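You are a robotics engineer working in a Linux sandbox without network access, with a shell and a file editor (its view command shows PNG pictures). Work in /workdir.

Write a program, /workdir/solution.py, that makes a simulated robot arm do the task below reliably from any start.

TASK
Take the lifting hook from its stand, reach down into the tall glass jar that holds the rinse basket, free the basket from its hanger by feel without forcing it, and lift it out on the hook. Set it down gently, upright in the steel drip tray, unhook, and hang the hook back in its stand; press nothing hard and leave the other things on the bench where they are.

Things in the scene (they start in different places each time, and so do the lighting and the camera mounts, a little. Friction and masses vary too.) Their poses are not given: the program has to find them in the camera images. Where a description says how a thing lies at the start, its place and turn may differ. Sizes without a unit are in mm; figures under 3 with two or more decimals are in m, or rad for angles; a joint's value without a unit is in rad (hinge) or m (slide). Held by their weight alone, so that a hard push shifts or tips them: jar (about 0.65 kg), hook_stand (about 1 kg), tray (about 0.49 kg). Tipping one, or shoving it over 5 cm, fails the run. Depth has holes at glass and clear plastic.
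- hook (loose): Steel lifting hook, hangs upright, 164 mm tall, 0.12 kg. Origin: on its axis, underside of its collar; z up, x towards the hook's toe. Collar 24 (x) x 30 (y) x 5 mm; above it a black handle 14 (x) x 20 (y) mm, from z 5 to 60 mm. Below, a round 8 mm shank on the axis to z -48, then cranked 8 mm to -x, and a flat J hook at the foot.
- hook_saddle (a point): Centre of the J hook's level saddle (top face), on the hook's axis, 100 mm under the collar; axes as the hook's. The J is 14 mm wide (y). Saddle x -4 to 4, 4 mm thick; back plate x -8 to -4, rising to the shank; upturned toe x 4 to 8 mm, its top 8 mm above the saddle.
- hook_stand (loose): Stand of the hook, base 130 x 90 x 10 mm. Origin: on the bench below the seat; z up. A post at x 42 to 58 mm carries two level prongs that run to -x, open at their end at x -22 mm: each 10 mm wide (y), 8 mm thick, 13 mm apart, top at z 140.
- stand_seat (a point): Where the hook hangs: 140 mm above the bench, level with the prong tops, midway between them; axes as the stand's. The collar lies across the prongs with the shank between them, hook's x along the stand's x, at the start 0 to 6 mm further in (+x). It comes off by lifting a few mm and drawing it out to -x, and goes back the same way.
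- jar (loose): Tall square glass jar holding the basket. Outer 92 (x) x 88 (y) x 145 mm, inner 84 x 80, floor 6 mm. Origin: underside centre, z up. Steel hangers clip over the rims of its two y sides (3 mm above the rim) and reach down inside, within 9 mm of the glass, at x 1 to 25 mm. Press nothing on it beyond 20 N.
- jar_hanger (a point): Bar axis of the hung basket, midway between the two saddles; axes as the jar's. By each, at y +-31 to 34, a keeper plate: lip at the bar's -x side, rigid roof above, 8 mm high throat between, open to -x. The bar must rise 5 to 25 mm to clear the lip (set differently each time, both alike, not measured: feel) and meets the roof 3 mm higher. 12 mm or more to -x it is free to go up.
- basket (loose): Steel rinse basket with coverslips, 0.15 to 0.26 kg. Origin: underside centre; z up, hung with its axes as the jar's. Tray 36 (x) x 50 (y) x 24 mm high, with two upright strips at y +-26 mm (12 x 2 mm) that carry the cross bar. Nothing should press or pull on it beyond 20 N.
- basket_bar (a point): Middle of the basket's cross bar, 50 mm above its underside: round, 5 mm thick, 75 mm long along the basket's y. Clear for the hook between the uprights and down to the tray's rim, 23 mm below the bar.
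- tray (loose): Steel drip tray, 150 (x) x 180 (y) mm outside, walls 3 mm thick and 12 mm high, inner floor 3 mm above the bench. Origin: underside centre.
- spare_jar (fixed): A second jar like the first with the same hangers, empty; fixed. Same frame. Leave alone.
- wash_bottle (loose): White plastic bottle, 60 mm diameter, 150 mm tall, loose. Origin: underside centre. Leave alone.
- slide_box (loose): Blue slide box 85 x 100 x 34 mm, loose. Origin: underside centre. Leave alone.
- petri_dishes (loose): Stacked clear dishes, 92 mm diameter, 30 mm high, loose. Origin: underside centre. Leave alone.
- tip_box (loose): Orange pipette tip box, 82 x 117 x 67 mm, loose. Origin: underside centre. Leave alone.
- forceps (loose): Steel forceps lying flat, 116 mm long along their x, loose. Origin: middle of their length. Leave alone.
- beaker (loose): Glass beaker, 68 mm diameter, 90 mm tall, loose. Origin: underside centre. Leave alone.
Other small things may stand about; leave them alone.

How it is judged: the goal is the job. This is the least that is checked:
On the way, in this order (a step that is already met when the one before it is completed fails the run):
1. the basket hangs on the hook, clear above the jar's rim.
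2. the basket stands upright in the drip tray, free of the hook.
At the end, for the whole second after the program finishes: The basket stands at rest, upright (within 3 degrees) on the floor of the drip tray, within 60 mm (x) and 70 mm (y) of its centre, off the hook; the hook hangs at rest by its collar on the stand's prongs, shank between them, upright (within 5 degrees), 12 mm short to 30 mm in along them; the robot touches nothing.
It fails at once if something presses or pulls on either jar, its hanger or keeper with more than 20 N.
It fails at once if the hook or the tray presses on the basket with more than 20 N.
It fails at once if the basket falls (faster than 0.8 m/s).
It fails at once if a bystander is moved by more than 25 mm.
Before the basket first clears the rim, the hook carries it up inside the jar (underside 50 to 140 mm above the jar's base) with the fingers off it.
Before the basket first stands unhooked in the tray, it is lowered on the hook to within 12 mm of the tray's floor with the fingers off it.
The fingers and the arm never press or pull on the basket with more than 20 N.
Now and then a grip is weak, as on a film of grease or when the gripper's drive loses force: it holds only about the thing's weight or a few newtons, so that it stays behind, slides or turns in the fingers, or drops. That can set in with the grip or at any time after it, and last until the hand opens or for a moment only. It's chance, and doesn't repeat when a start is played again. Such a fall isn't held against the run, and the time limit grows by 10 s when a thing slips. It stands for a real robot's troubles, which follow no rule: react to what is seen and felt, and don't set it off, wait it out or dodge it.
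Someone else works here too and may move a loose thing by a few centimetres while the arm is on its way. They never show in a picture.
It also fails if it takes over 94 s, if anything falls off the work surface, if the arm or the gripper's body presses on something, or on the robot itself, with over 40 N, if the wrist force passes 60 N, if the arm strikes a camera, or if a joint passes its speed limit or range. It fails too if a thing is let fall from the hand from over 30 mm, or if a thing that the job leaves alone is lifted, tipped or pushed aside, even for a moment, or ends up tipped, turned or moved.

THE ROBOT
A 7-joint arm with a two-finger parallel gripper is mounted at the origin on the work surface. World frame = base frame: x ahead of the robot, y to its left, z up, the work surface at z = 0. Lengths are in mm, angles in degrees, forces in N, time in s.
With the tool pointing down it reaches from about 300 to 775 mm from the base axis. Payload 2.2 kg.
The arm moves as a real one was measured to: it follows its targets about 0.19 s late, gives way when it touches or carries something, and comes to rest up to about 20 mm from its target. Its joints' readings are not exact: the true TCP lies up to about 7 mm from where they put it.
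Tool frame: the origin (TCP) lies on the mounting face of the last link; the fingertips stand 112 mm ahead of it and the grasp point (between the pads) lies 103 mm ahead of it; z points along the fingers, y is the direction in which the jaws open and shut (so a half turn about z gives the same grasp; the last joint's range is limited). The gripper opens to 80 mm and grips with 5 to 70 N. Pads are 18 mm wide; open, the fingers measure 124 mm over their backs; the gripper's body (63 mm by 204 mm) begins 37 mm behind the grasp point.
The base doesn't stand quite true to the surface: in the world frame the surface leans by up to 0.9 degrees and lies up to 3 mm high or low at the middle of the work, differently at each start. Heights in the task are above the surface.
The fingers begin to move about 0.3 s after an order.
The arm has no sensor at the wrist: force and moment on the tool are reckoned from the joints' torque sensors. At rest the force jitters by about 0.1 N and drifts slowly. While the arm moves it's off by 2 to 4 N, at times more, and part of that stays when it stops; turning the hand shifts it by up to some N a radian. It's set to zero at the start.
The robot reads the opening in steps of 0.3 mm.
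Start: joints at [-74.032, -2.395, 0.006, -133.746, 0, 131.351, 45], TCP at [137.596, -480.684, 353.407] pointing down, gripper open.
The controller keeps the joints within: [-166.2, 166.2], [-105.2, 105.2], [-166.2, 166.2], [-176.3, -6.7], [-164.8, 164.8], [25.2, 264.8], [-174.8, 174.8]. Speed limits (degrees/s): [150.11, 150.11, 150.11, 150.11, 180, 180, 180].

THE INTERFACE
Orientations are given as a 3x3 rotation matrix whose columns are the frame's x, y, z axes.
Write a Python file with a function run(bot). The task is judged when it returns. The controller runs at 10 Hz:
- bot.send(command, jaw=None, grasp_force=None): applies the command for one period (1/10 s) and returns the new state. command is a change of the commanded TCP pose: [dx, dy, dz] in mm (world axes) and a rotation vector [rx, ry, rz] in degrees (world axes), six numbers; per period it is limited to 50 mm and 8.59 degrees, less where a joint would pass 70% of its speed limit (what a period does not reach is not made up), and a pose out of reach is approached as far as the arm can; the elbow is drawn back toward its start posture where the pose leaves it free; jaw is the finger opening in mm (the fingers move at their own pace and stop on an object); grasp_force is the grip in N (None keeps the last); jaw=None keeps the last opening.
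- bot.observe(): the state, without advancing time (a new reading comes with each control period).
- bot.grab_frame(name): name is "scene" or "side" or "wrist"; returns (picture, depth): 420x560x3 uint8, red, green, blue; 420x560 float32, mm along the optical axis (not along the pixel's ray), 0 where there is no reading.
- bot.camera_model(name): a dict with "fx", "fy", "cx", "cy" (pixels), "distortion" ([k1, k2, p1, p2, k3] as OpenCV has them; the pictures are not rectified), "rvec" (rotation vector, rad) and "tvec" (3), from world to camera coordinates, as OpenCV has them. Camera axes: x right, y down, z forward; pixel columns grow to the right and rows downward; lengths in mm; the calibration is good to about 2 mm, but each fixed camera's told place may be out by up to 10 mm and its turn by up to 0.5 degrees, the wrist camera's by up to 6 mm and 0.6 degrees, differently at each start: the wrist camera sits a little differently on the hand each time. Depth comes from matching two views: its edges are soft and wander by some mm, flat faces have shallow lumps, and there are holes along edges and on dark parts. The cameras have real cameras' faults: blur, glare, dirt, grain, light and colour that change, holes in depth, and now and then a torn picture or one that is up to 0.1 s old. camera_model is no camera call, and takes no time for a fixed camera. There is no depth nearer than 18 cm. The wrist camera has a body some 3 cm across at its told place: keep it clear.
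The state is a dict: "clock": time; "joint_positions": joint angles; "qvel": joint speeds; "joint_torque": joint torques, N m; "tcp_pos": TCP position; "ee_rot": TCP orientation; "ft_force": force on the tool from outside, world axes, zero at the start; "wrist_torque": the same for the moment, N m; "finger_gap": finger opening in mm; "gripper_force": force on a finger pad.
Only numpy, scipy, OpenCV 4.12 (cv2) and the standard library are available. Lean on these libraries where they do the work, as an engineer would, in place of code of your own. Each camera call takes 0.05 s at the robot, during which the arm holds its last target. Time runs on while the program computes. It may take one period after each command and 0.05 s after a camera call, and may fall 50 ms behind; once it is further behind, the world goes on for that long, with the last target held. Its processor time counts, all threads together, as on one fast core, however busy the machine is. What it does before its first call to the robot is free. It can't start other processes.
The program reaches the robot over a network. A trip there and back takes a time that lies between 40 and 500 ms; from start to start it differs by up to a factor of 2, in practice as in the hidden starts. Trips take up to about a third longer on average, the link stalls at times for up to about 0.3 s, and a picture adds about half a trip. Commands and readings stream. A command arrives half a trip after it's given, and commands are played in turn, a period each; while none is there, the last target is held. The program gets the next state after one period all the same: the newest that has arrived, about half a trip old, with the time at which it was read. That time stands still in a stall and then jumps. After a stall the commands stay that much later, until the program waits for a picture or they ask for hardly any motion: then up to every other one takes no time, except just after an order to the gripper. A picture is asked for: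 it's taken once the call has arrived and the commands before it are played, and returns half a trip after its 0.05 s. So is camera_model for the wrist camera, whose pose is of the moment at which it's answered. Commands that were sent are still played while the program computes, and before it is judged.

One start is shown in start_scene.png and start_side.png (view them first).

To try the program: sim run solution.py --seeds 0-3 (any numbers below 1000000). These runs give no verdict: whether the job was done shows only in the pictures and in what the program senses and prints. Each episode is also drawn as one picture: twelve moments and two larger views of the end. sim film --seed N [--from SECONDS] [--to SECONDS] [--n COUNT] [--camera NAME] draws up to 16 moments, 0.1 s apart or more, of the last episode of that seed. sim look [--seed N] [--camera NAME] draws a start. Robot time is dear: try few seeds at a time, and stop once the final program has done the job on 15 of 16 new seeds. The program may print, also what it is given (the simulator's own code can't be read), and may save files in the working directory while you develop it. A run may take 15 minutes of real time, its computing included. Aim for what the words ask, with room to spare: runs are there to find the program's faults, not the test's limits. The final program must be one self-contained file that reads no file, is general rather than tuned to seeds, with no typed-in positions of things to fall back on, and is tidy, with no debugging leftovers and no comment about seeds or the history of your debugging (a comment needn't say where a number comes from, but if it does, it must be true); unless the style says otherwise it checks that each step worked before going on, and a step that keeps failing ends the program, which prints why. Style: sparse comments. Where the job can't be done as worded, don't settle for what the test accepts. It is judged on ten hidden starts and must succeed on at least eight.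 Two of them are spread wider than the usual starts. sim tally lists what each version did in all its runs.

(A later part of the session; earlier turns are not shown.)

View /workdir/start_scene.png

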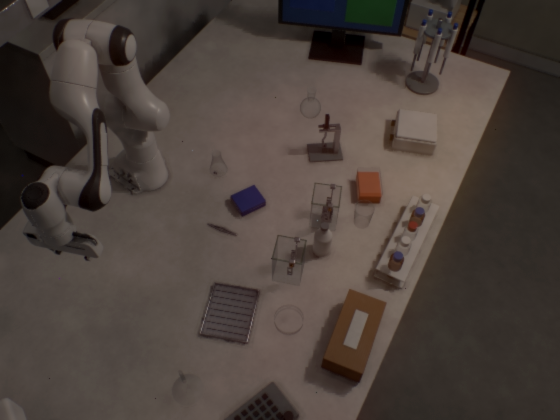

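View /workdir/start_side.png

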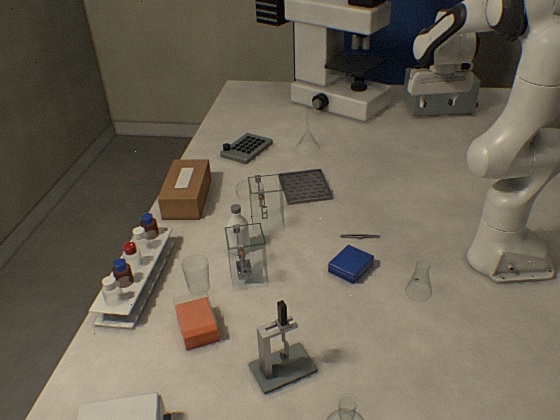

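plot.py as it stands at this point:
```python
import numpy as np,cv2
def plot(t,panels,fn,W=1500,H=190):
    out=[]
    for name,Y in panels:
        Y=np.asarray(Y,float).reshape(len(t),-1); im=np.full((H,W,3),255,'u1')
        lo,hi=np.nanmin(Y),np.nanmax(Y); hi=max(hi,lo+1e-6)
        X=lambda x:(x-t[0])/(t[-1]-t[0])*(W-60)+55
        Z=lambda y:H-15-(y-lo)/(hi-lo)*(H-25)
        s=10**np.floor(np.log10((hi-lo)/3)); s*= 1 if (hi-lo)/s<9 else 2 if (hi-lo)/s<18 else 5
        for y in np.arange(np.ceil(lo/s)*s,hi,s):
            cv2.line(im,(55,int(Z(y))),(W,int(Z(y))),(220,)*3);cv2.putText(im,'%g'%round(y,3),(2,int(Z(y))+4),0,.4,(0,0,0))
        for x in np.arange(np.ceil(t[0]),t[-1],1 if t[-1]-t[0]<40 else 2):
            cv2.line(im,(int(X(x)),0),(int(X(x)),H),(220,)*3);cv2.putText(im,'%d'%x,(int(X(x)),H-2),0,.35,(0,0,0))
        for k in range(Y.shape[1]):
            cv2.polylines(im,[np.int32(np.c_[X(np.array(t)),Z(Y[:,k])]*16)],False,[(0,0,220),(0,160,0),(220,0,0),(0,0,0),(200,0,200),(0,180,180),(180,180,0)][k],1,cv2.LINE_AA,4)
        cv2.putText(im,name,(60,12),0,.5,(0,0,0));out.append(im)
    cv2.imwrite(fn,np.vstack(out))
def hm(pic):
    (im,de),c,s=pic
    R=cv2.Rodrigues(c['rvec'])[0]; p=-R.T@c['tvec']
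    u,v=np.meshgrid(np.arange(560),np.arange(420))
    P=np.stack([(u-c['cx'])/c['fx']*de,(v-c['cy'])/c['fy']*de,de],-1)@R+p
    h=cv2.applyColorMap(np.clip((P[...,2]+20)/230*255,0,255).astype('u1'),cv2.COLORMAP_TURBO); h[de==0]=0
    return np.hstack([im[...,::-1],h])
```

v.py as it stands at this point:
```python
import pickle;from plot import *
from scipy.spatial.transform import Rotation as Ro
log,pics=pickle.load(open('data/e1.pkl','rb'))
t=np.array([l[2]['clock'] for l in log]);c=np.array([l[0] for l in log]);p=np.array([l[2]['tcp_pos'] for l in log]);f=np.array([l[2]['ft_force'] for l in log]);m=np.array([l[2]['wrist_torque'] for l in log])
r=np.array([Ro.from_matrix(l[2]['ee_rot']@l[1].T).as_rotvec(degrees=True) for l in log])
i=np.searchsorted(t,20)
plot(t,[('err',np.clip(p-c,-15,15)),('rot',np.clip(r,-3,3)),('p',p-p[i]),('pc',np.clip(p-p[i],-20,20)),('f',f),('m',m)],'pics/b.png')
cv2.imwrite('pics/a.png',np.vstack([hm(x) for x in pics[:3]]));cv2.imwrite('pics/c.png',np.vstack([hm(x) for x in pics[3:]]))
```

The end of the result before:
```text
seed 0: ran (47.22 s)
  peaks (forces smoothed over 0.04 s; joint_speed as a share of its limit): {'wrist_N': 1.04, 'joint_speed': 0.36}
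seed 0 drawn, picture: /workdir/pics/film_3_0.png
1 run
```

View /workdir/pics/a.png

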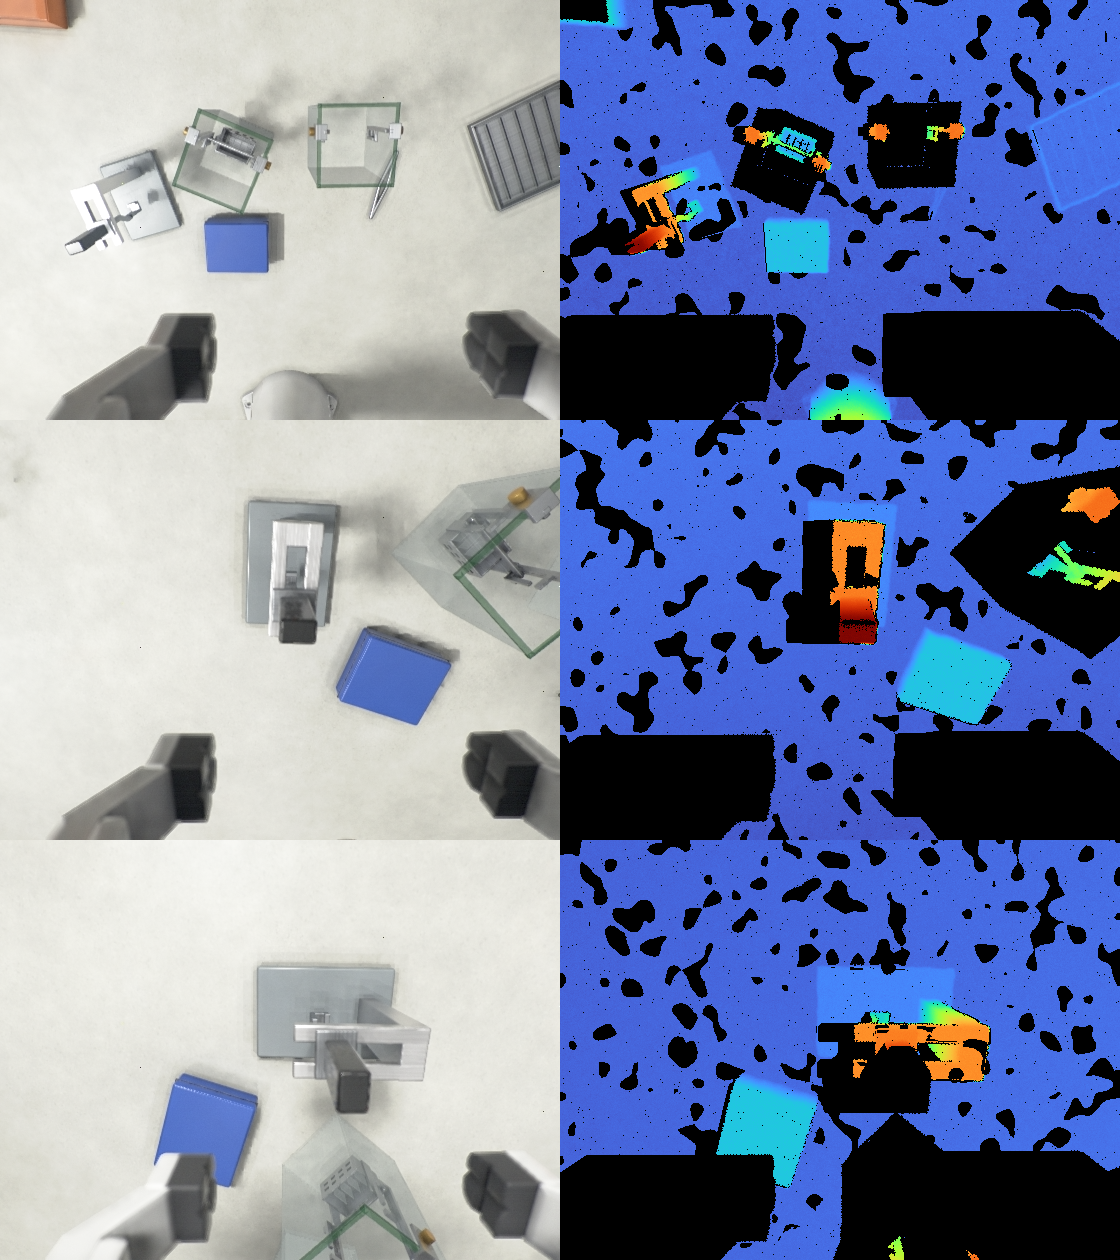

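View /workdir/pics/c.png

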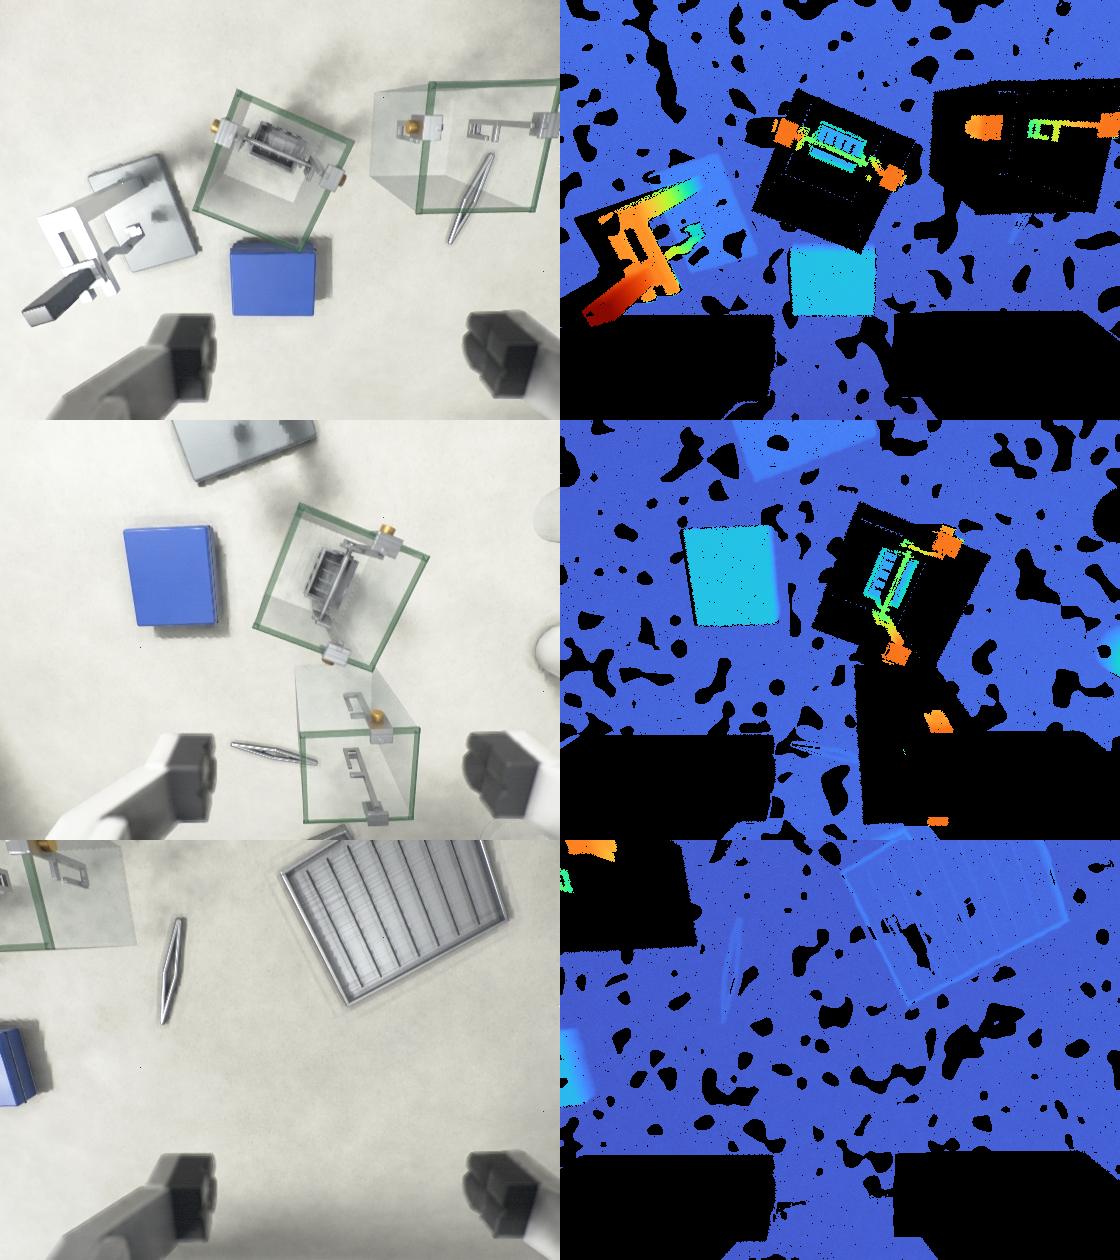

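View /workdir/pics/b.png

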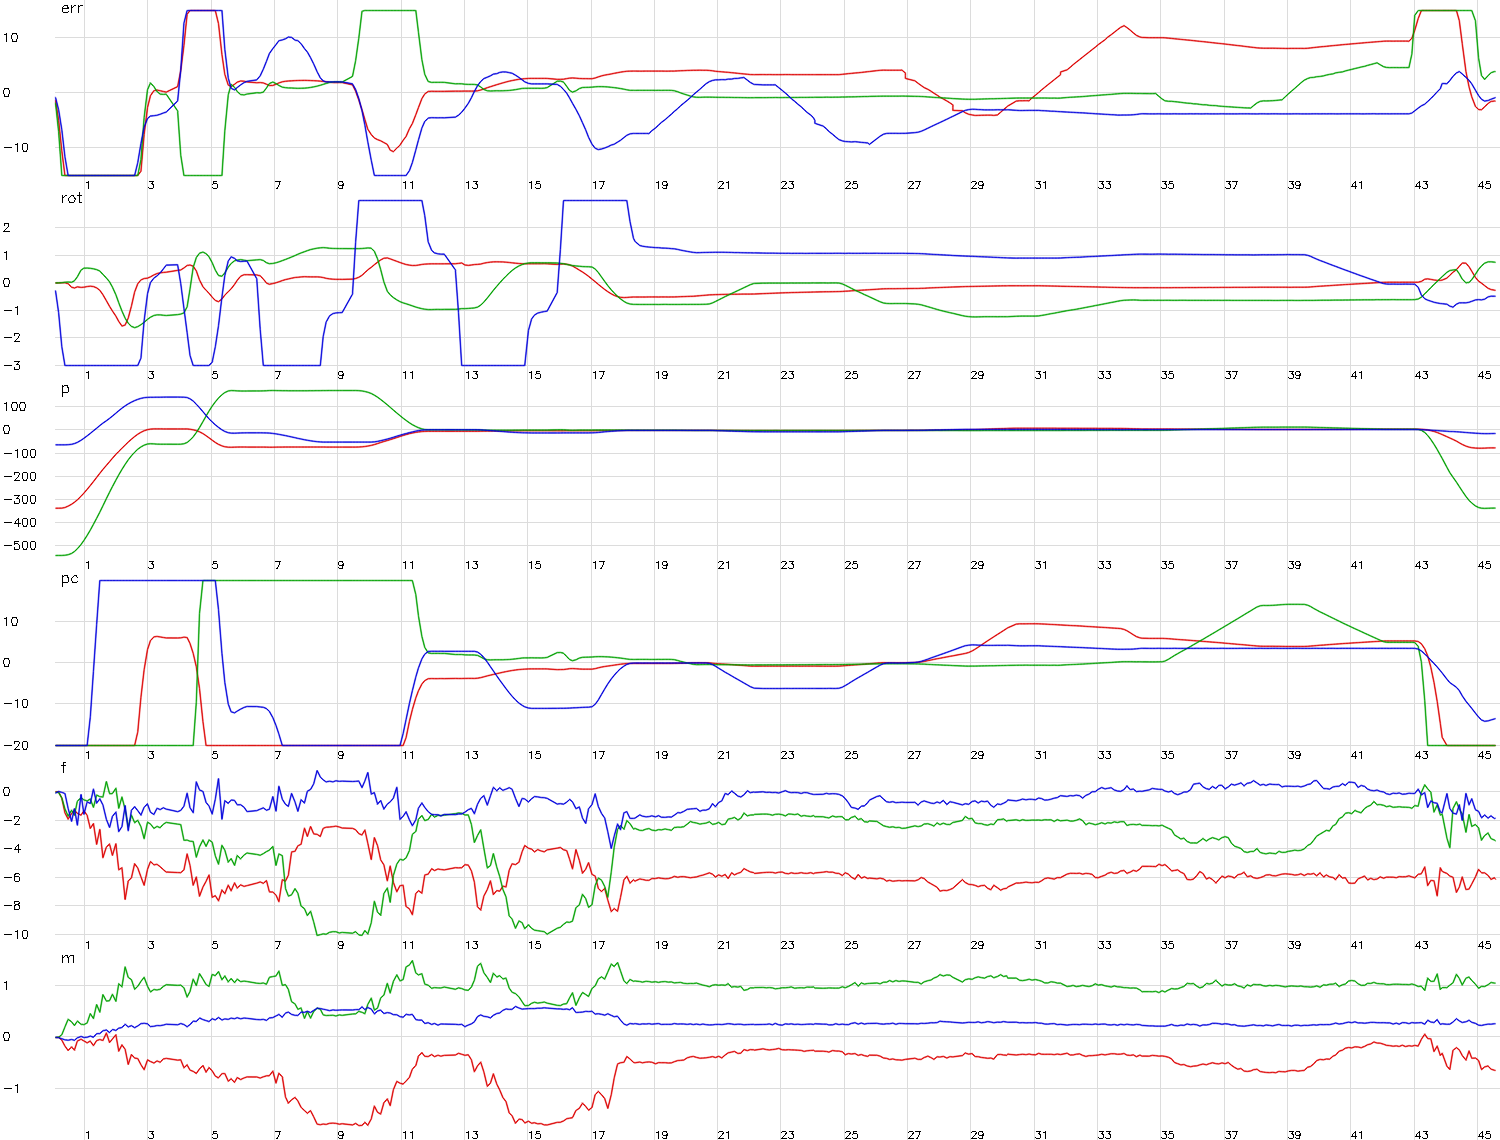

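```bash
cd /workdir; cat > kin.py <<'E'
import numpy as np
from scipy.spatial.transform import Rotation as Ro
DH=[(0,333,0),(0,0,-90),(0,316,90),(82.5,0,90),(-82.5,384,-90),(0,0,90),(88,107,90)]
def fk(q):
    T=np.eye(4);ax=[];o=[]
    for (a,d,al),t in zip(DH,np.radians(q)):
        ca,sa=np.cos(np.radians(al)),np.sin(np.radians(al));c,s=np.cos(t),np.sin(t)
        T=T@np.array([[c,-s,0,a],[s*ca,c*ca,-sa,-d*sa],[s*sa,c*sa,ca,d*ca],[0,0,0,1]]);ax.append(T[:3,2]);o.append(T[:3,3])
    ax=np.array(ax);o=np.array(o)
    J=np.vstack([np.cross(ax,T[:3,3]-o).T*np.pi/180,ax.T])
    return T[:3,3],T[:3,:3]@Ro.from_euler('z',-45,degrees=True).as_matrix(),J
Q0=np.array([-74.032,-2.395,0.006,-133.746,0,131.351,45])
def ik(q,p,R,g=0.0,n=3):
    for i in range(n):
        p0,R0,J=fk(q);e=np.r_[p-p0,Ro.from_matrix(R@R0.T).as_rotvec(degrees=True)]
        Ji=np.linalg.pinv(J);q=q+Ji@e
        if i==0:q=q+g*(np.eye(7)-Ji@J)@(Q0-q)
    return q
E
cat > v.py <<'E'
import pickle;from plot import *;from kin import *
np.set_printoptions(precision=3,suppress=True,linewidth=150)
log,pics=pickle.load(open('data/e1.pkl','rb'))
print(fk(Q0)[:2])
t=np.array([l[2]['clock'] for l in log]);q=np.array([l[2]['joint_positions'] for l in log]);tau=np.array([l[2]['joint_torque'] for l in log])
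for k in (0,100,200): print(fk(q[k])[0]-log[k][2]['tcp_pos'],q[k])
print(np.diff(t)[:60])
qc=[]
for l,qq in zip(log,q):
    qc.append(ik(qq,l[0],l[1]))
qc=np.array(qc)
e=np.clip(qc-q,-2,2);i=195
plot(t,[('q 1 3 5',q[:,[0,2,4]]),('e 2 4 6',e[:,[1,3,5]]),('e 1 3 5 7',e[:,[0,2,4,6]]),('q246',np.clip(q-q[i],-3,3)[:,[1,3,5]]),('q1357',np.clip(q-q[i],-3,3)[:,[0,2,4,6]]),('tau',np.clip(tau-tau[i],-2,2))],'pics/b.png',H=220)
E
python3 v.py
```

View /workdir/pics/b.png

```text
(array([ 137.597, -480.682,  353.405]), array([[ 0.275, -0.961, -0.   ],
       [-0.961, -0.275, -0.   ],
       [-0.   ,  0.   , -1.   ]]))
[-0. -0. -0.] [ -74.033   -1.995    0.007 -133.7     -0.001  131.353   45.   ]
[ 0. -0.  0.] [  19.282  -11.236   -0.748 -139.061    0.779  128.45     7.159]
[-0. -0. -0.] [   5.162  -10.689    1.946 -134.017   -0.13   123.777   51.033]
[0.1   0.1   0.1   0.1   0.108 0.092 0.092 0.117 0.092 0.1   0.1   0.1   0.1   0.1   0.1   0.108 0.1   0.092 0.108 0.092 0.1   0.1   0.1   0.1
 0.1   0.1   0.1   0.1   0.108 0.092 0.108 0.1   0.1   0.1   0.092 0.358 0.1   0.1   0.1   0.092 0.1   0.1   0.1   0.108 0.1   0.092 0.1   0.1
 0.1   0.108 0.092 0.108 0.092 0.108 0.083 0.108 0.108 0.092 0.308 0.108]
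```

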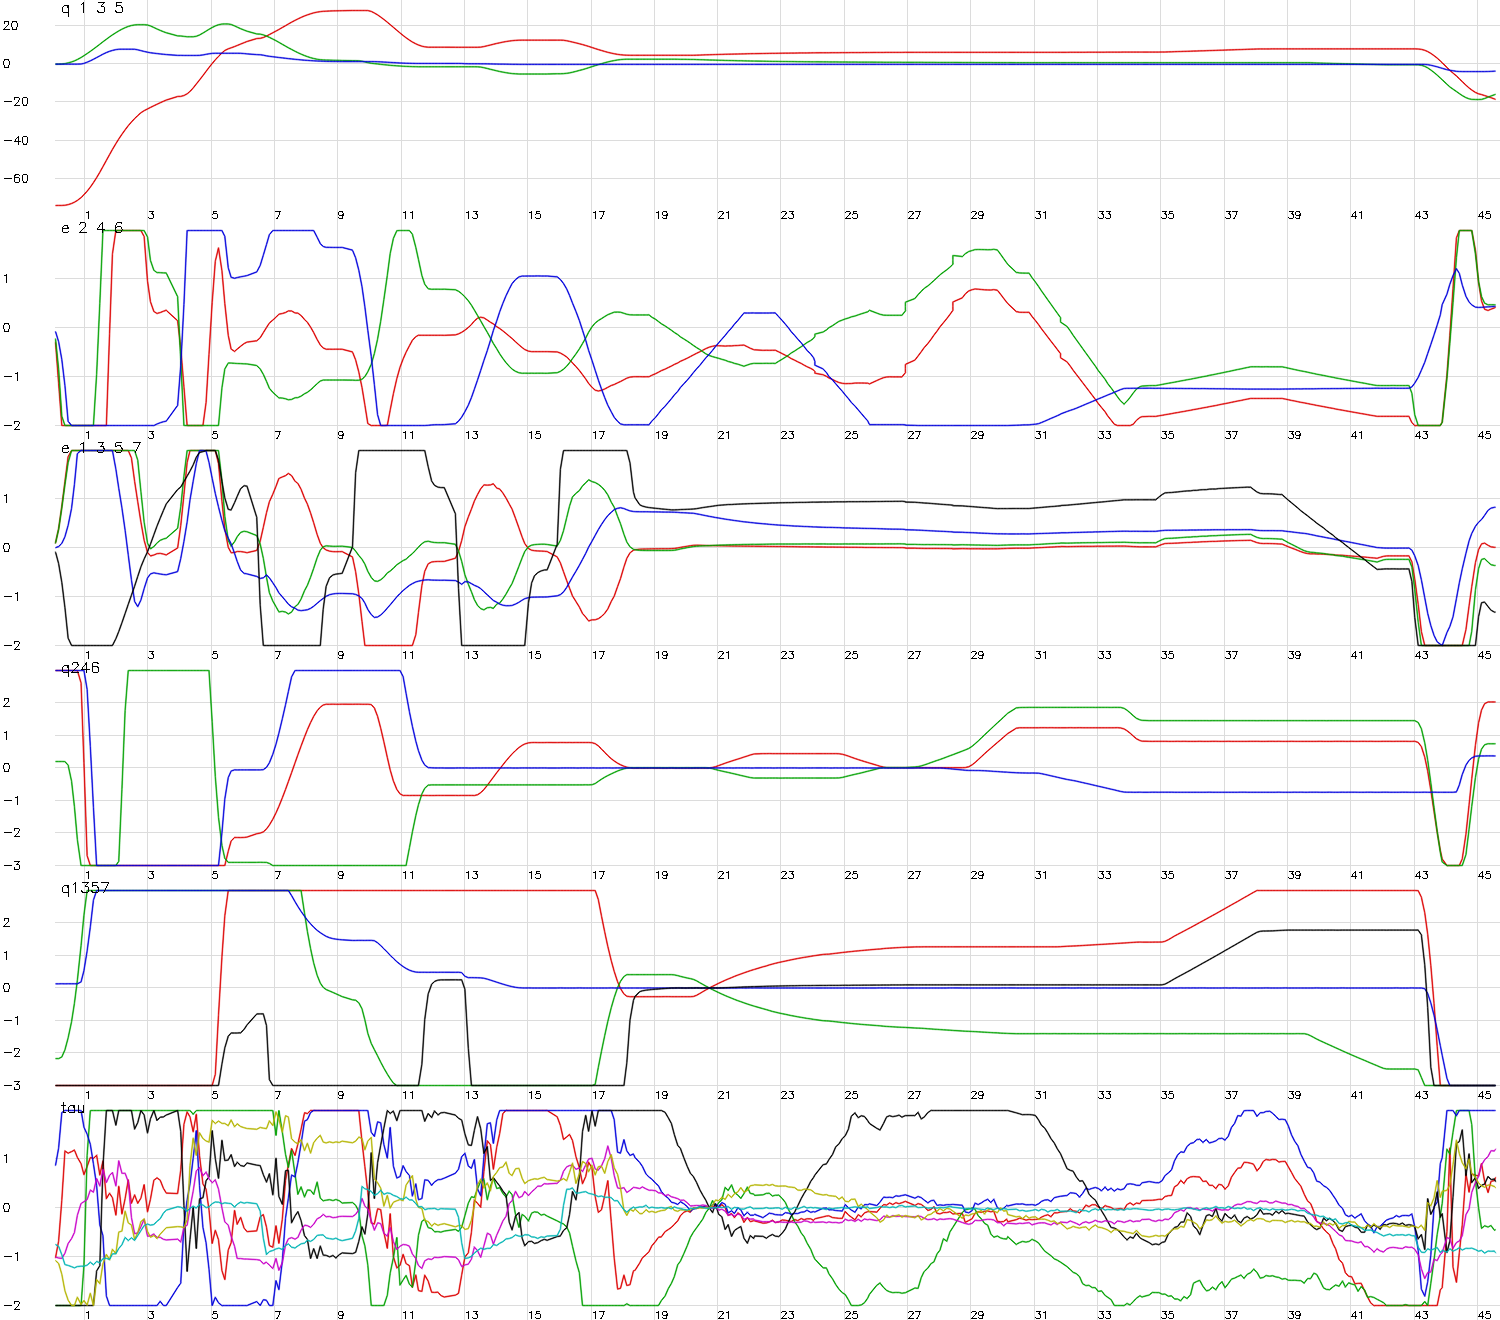

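```bash
cd /workdir; cat > v.py <<'E'
import pickle;from plot import *;from kin import *
np.set_printoptions(precision=3,suppress=True,linewidth=150)
log,pics=pickle.load(open('data/e1.pkl','rb'))
t=np.array([l[2]['clock'] for l in log]);q=np.array([l[2]['joint_positions'] for l in log]);tau=np.array([l[2]['joint_torque'] for l in log]);qv=np.array([l[2]['qvel'] for l in log])
best=[]
Q={}
for g in (0,.01,.02,.03,.04,.05,.07,.1):
    x=q[0].copy();qc=[]
    for l in log: x=ik(x,l[0],l[1],g);qc.append(x)
    Q[g]=np.array(qc);print(g,np.std((Q[g][:-3]-q[3:])[:,2]))
plot(t,[('q3',np.c_[q[:,2],np.array([Q[g][:,2] for g in (.02,.03,.05,.1)]).T]),('e',np.clip(Q[.05]-q,-3,3)[:,[0,2,4,6]]),('qv',np.clip(qv,-2,2)),('tau246',(tau-tau[190])[:,[1,3,5]]),('tau1357',tau[:,[0,2,4,6]])],'pics/b.png',H=250)
E
python3 v.py
```

View /workdir/pics/b.png

```text
0 9.665679231843248
0.01 8.884201697235897
0.02 8.83108571375926
0.03 8.836876977225758
0.04 8.853226569637158
0.05 8.870988876457229
0.07 8.902515093449102
0.1 8.937523803361444
```

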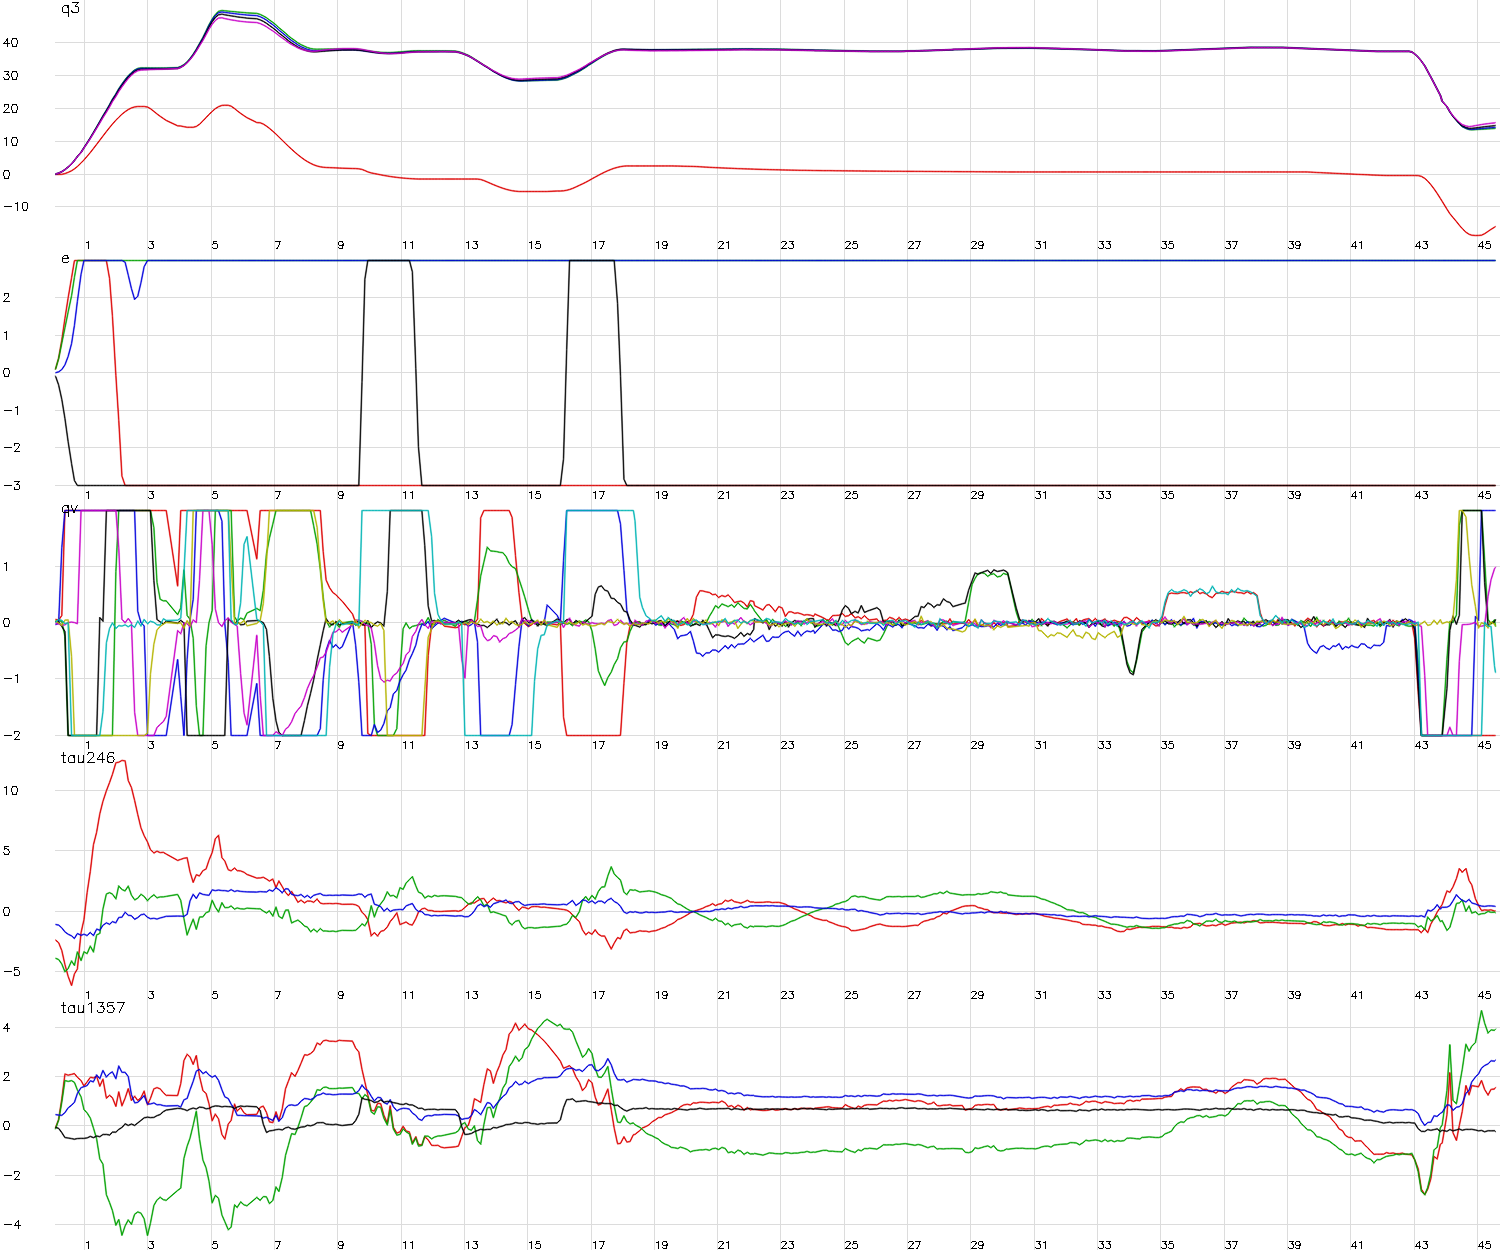

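```bash
cd /workdir; cat >> kin.py <<'E'
def ik2(q,p,R,g,w=np.array([0,0,1.,0,0,0,0]),n=2):
    for i in range(n):
        p0,R0,J=fk(q);e=np.r_[p-p0,Ro.from_matrix(R@R0.T).as_rotvec(degrees=True)]
        Ji=np.linalg.pinv(J);d=Ji@e
        if i==0:d=d+g*(np.eye(7)-Ji@J)@(w*(Q0-q))
        q=q+d
    return q
E
cat > v.py <<'E'
import pickle;from plot import *;from kin import *
np.set_printoptions(precision=3,suppress=True,linewidth=150)
log,pics=pickle.load(open('data/e1.pkl','rb'))
t=np.array([l[2]['clock'] for l in log]);q=np.array([l[2]['joint_positions'] for l in log]);tau=np.array([l[2]['joint_torque'] for l in log]);qv=np.array([l[2]['qvel'] for l in log])
Q={}
for wn,w in (('3',[0,0,1,0,0,0,0]),('35',[0,0,1,0,1,0,0]),('2-6',[0,1,1,1,1,1,0])):
  for g in (.06,.08,.1,.12,.15,.2):
    x=q[0].copy();qc=[]
    for l in log: x=ik2(x,l[0],l[1],g,np.array(w));qc.append(x)
    Q[wn,g]=np.array(qc);print(wn,g,np.std((Q[wn,g][:-3]-q[3:])[:,2]))
k=min(Q,key=lambda k:np.std((Q[k][:-3]-q[3:])[:,2]))
plot(t,[('q3',np.c_[q[:,2],Q[k][:,2]]),('e',np.clip(Q[k]-q,-3,3)[:,[0,2,4,6]])],'pics/b.png',H=350)
E
python3 v.py
```

View /workdir/pics/b.png

```text
3 0.06 2.4838061726719394
3 0.08 1.1250050149383606
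3 0.1 0.7953584768358031
3 0.12 1.3479642526822417
3 0.15 2.193149157131453
3 0.2 3.1951484607476104
35 0.06 1.8968782546153609
35 0.08 0.7130176926339862
35 0.1 1.0104853685189974
35 0.12 1.7091144452928468
35 0.15 2.5531636306124925
35 0.2 3.510135698002588
2-6 0.06 1.3299480488085231
2-6 0.08 0.5767801868367269
2-6 0.1 1.3627624708714017
2-6 0.12 2.0891725549146565
2-6 0.15 2.905391840823199
2-6 0.2 3.807920867961001
```

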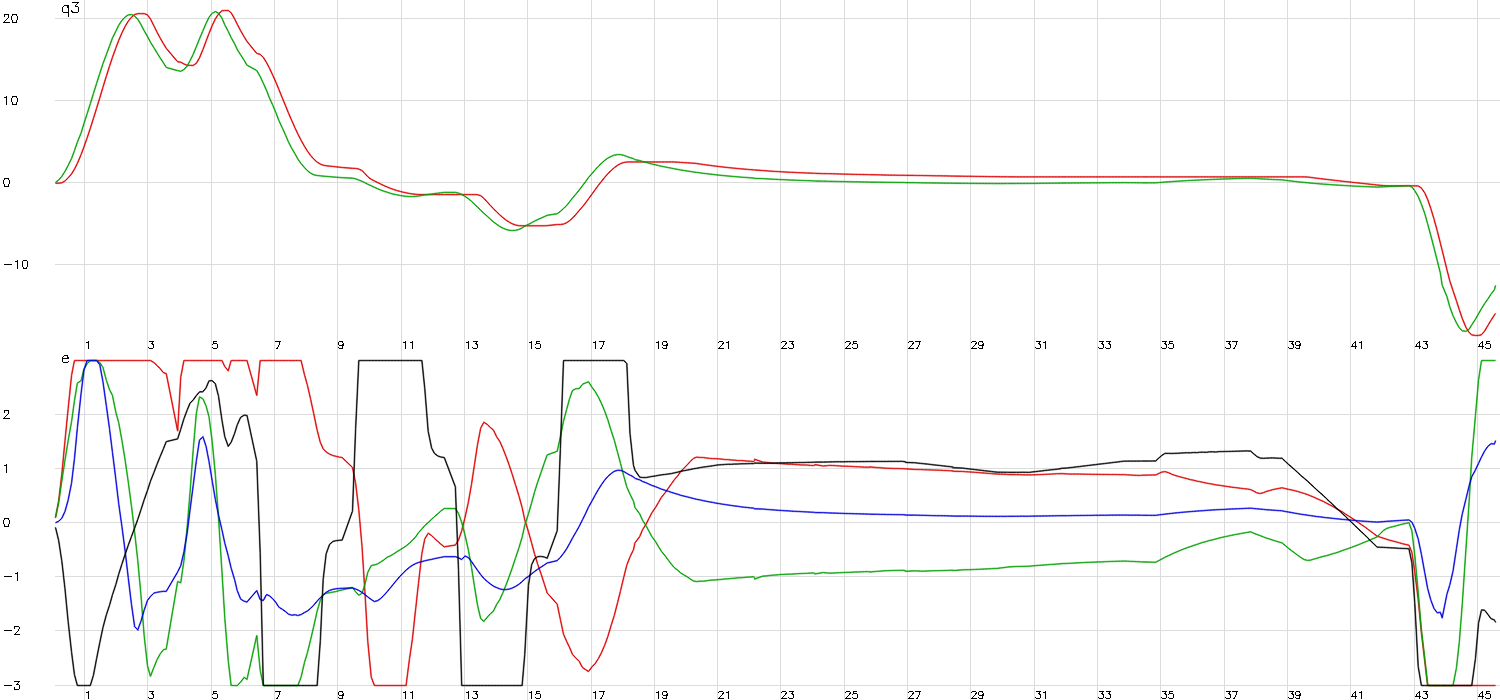

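```bash
cd /workdir; which gcc cc clang tcc; cat > v.py <<'E'
import pickle;from plot import *;from kin import *
np.set_printoptions(precision=3,suppress=True,linewidth=150)
log,pics=pickle.load(open('data/e1.pkl','rb'))
t=np.array([l[2]['clock'] for l in log]);q=np.array([l[2]['joint_positions'] for l in log]);tau=np.array([l[2]['joint_torque'] for l in log]);qv=np.array([l[2]['qvel'] for l in log])
x=q[0].copy();qc=[]
for l in log: x=ik2(x,l[0],l[1],.08,np.array([0,1,1,1,1,1,0]));qc.append(x)
qc=np.array(qc)
Js=[]
for x in q:
    J=fk(x)[2].copy();J[:3]*=180/np.pi/1000;Js.append(J)
Js=np.array(Js)
Kq=np.array([40,30,50,25,35,25,10.]);Dq=np.array([4,6,5,5,3,2,1.])
e=np.radians(np.roll(qc,1,0)-q);v=np.radians(qv)
A=lambda W,x:np.einsum('nai,a,naj,nj->ni',Js,np.array(W,float),Js,x)
T=Kq*e+A([400]*3+[15]*3,e)-Dq*v-A([37]*3+[2]*3,v)
T2=Kq*e+A([750]*3+[15]*3,e)-Dq*v-A([37]*3+[2]*3,v)
i=slice(165,430)
plot(t[i],[(f'j{j+1}',np.c_[np.clip(T[i,j],-3,3),np.clip(T2[i,j],-3,3),np.clip(qv[i,j],-1,1),np.clip(tau[i,j]-tau[200,j]+T[200,j],-3,3)]) for j in range(7)],'pics/b.png',H=190)
E
python3 v.py
```

View /workdir/pics/b.png

```text
which: no gcc in (/usr/local/sbin:/usr/local/bin:/usr/sbin:/usr/bin:/sbin:/bin)
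which: no cc in (/usr/local/sbin:/usr/local/bin:/usr/sbin:/usr/bin:/sbin:/bin)
which: no clang in (/usr/local/sbin:/usr/local/bin:/usr/sbin:/usr/bin:/sbin:/bin)
which: no tcc in (/usr/local/sbin:/usr/local/bin:/usr/sbin:/usr/bin:/sbin:/bin)
```

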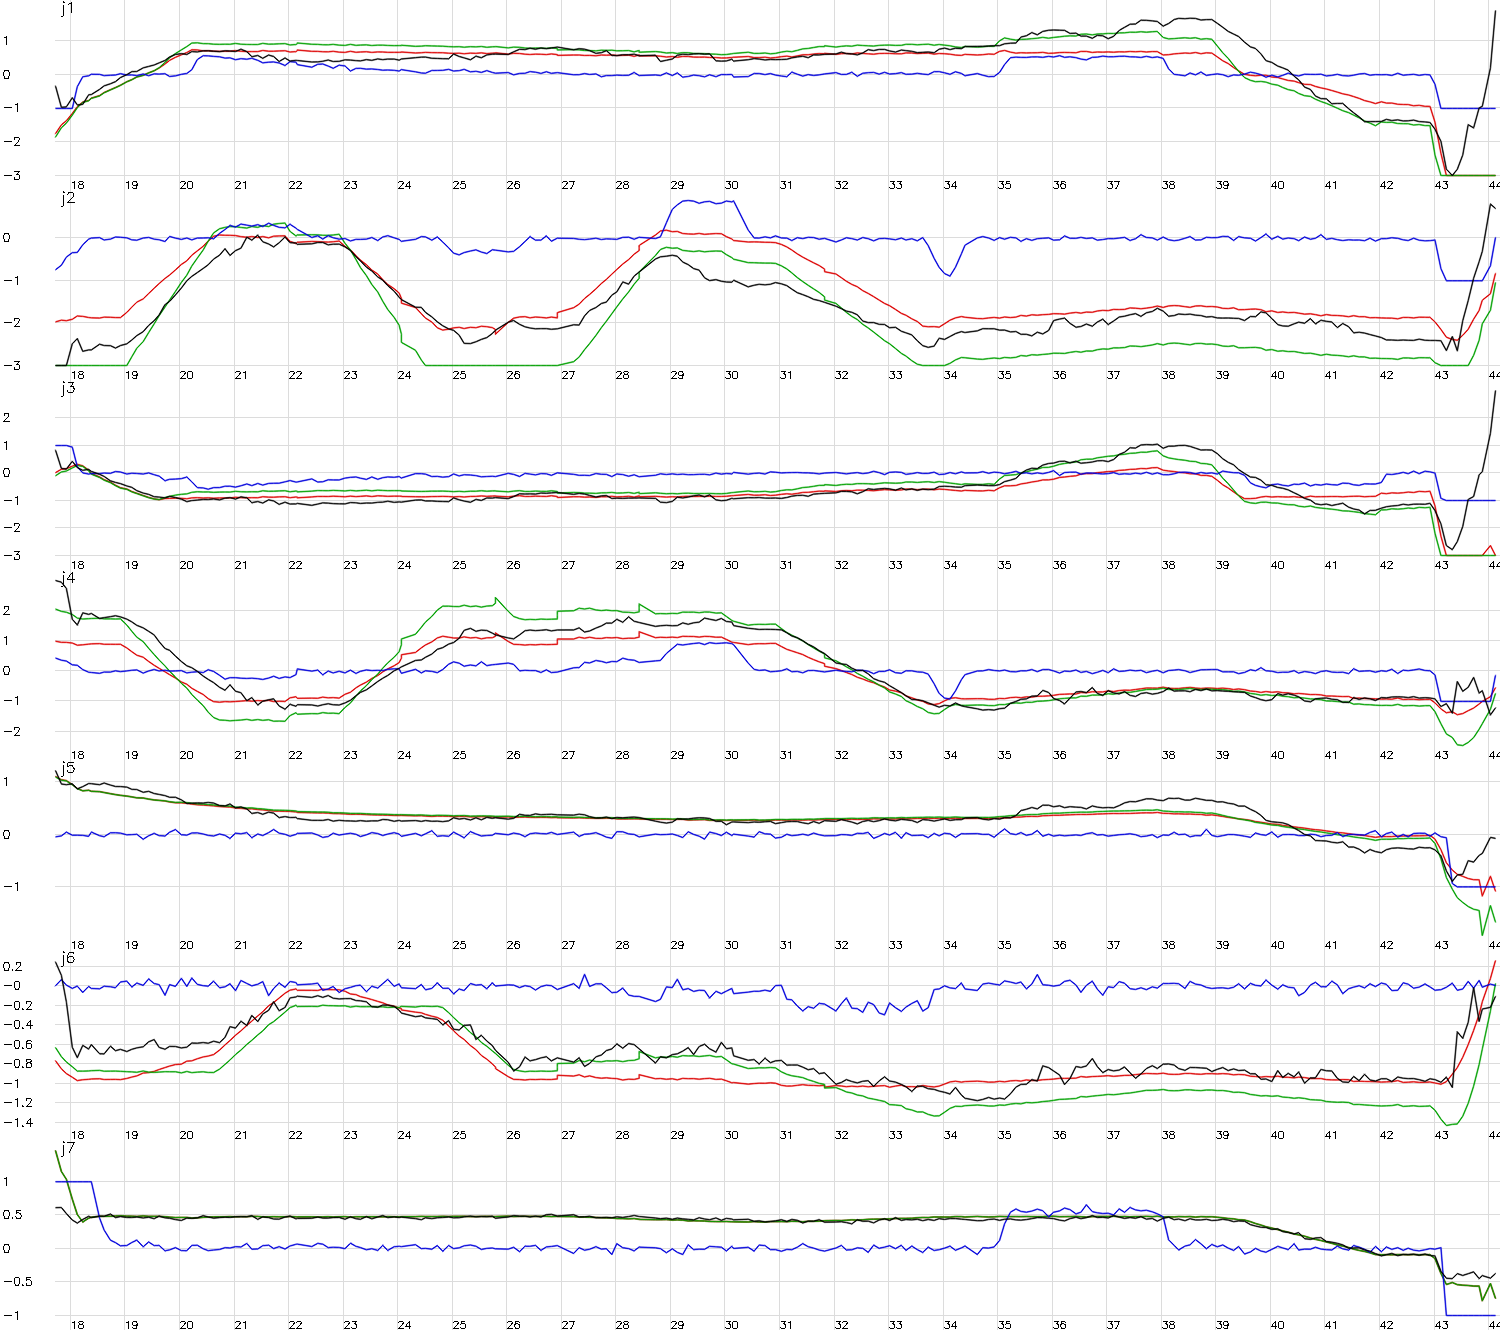

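```bash
cd /workdir; cat > fitf.py <<'E'
import pickle,sys;from plot import *;from kin import *
np.set_printoptions(precision=3,suppress=True,linewidth=150)
log,pics=pickle.load(open('data/e1.pkl','rb'))
t=np.array([l[2]['clock'] for l in log]);q=np.array([l[2]['joint_positions'] for l in log]);qv=np.array([l[2]['qvel'] for l in log])
Js=[]
for x in q:
    J=fk(x)[2].copy();J[:3]*=180/np.pi/1000;Js.append(J)
Js=np.array(Js)
Kq=np.array([40,30,50,25,35,25,10.]);Dq=np.array([4,6,5,5,3,2,1.])
A=lambda W,x:np.einsum('nai,a,naj,nj->ni',Js,np.array(W,float),Js,x)
k=np.arange(len(t));acc=np.abs(np.gradient(qv,axis=0)*10).max(1)
def run(g,d,w,show=False):
    x=q[0].copy();qc=[]
    for l in log: x=ik2(x,l[0],l[1],g,np.array(w));qc.append(x)
    qc=np.array(qc)
    for d in d:
        qq=np.array([np.interp(k-d,k,qc[:,j]) for j in range(7)]).T
        e=np.radians(qq-q);v=np.radians(qv)
        T=Kq*e+A([400]*3+[15]*3,e)-Dq*v-A([37]*3+[2]*3,v)
        r=[]
        for j in range(7):
            m=(np.abs(qv[:,j])>.2)&(acc<40)
            X=np.c_[np.sign(v[m,j]),np.ones(m.sum()),v[m,j]];c=np.linalg.lstsq(X,T[m,j],rcond=None)[0];r.append(np.std(X@c-T[m,j]))
            if show:print(j+1,c,m.sum())
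        print(g,d,w,np.array(r))
    return T
for g in (.07,.08,.09): run(g,[1,1.25,1.5,1.75],[0,1,1,1,1,1,0])
run(.1,[1.25,1.5],[0,0,1,0,0,0,0]);run(.085,[1.25,1.5],[0,0,1,0,1,0,0]);
T=run(.08,[1.25],[0,1,1,1,1,1,0],1)
plot(t,[(f'j{j+1}',np.c_[np.clip(T[:,j],-4,4),np.clip(qv[:,j],-1,1),np.clip(qv[:,j]/20,-2,2)]) for j in range(7)],'pics/b.png',H=190)
E
python3 fitf.py
```

View /workdir/pics/b.png

```text
0.07 1 [0, 1, 1, 1, 1, 1, 0] [1.072 0.398 1.421 0.385 0.394 0.138 0.349]
0.07 1.25 [0, 1, 1, 1, 1, 1, 0] [0.941 0.309 1.026 0.255 0.272 0.092 0.285]
0.07 1.5 [0, 1, 1, 1, 1, 1, 0] [0.837 0.299 0.698 0.178 0.184 0.053 0.243]
0.07 1.75 [0, 1, 1, 1, 1, 1, 0] [0.773 0.375 0.57  0.219 0.188 0.047 0.233]
0.08 1 [0, 1, 1, 1, 1, 1, 0] [0.711 0.402 1.097 0.382 0.343 0.141 0.345]
0.08 1.25 [0, 1, 1, 1, 1, 1, 0] [0.603 0.305 0.738 0.25  0.214 0.093 0.286]
0.08 1.5 [0, 1, 1, 1, 1, 1, 0] [0.548 0.286 0.533 0.171 0.123 0.052 0.248]
0.08 1.75 [0, 1, 1, 1, 1, 1, 0] [0.563 0.356 0.648 0.212 0.161 0.04  0.244]
0.09 1 [0, 1, 1, 1, 1, 1, 0] [0.603 0.409 1.112 0.379 0.36  0.144 0.343]
0.09 1.25 [0, 1, 1, 1, 1, 1, 0] [0.576 0.308 0.922 0.248 0.255 0.096 0.287]
0.09 1.5 [0, 1, 1, 1, 1, 1, 0] [0.615 0.282 0.925 0.168 0.204 0.052 0.254]
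0.09 1.75 [0, 1, 1, 1, 1, 1, 0] [0.71  0.348 1.121 0.211 0.243 0.035 0.254]
0.1 1.25 [0, 0, 1, 0, 0, 0, 0] [0.753 0.308 0.803 0.25  0.243 0.089 0.29 ]
0.1 1.5 [0, 0, 1, 0, 0, 0, 0] [0.699 0.287 0.626 0.17  0.156 0.052 0.252]
0.085 1.25 [0, 0, 1, 0, 1, 0, 0] [0.777 0.308 0.811 0.252 0.239 0.091 0.288]
0.085 1.5 [0, 0, 1, 0, 1, 0, 0] [0.696 0.292 0.531 0.174 0.143 0.052 0.249]
1 [ 1.075 -0.523  5.54 ] 150
2 [ 0.941 -1.026  2.783] 117
3 [ 0.781 -0.098  6.101] 154
4 [0.96  0.158 1.216] 105
5 [0.792 0.067 0.642] 64
6 [ 0.794 -0.231  0.263] 53
7 [0.405 0.178 0.684] 106
0.08 1.25 [0, 1, 1, 1, 1, 1, 0] [0.603 0.305 0.738 0.25  0.214 0.093 0.286]
```

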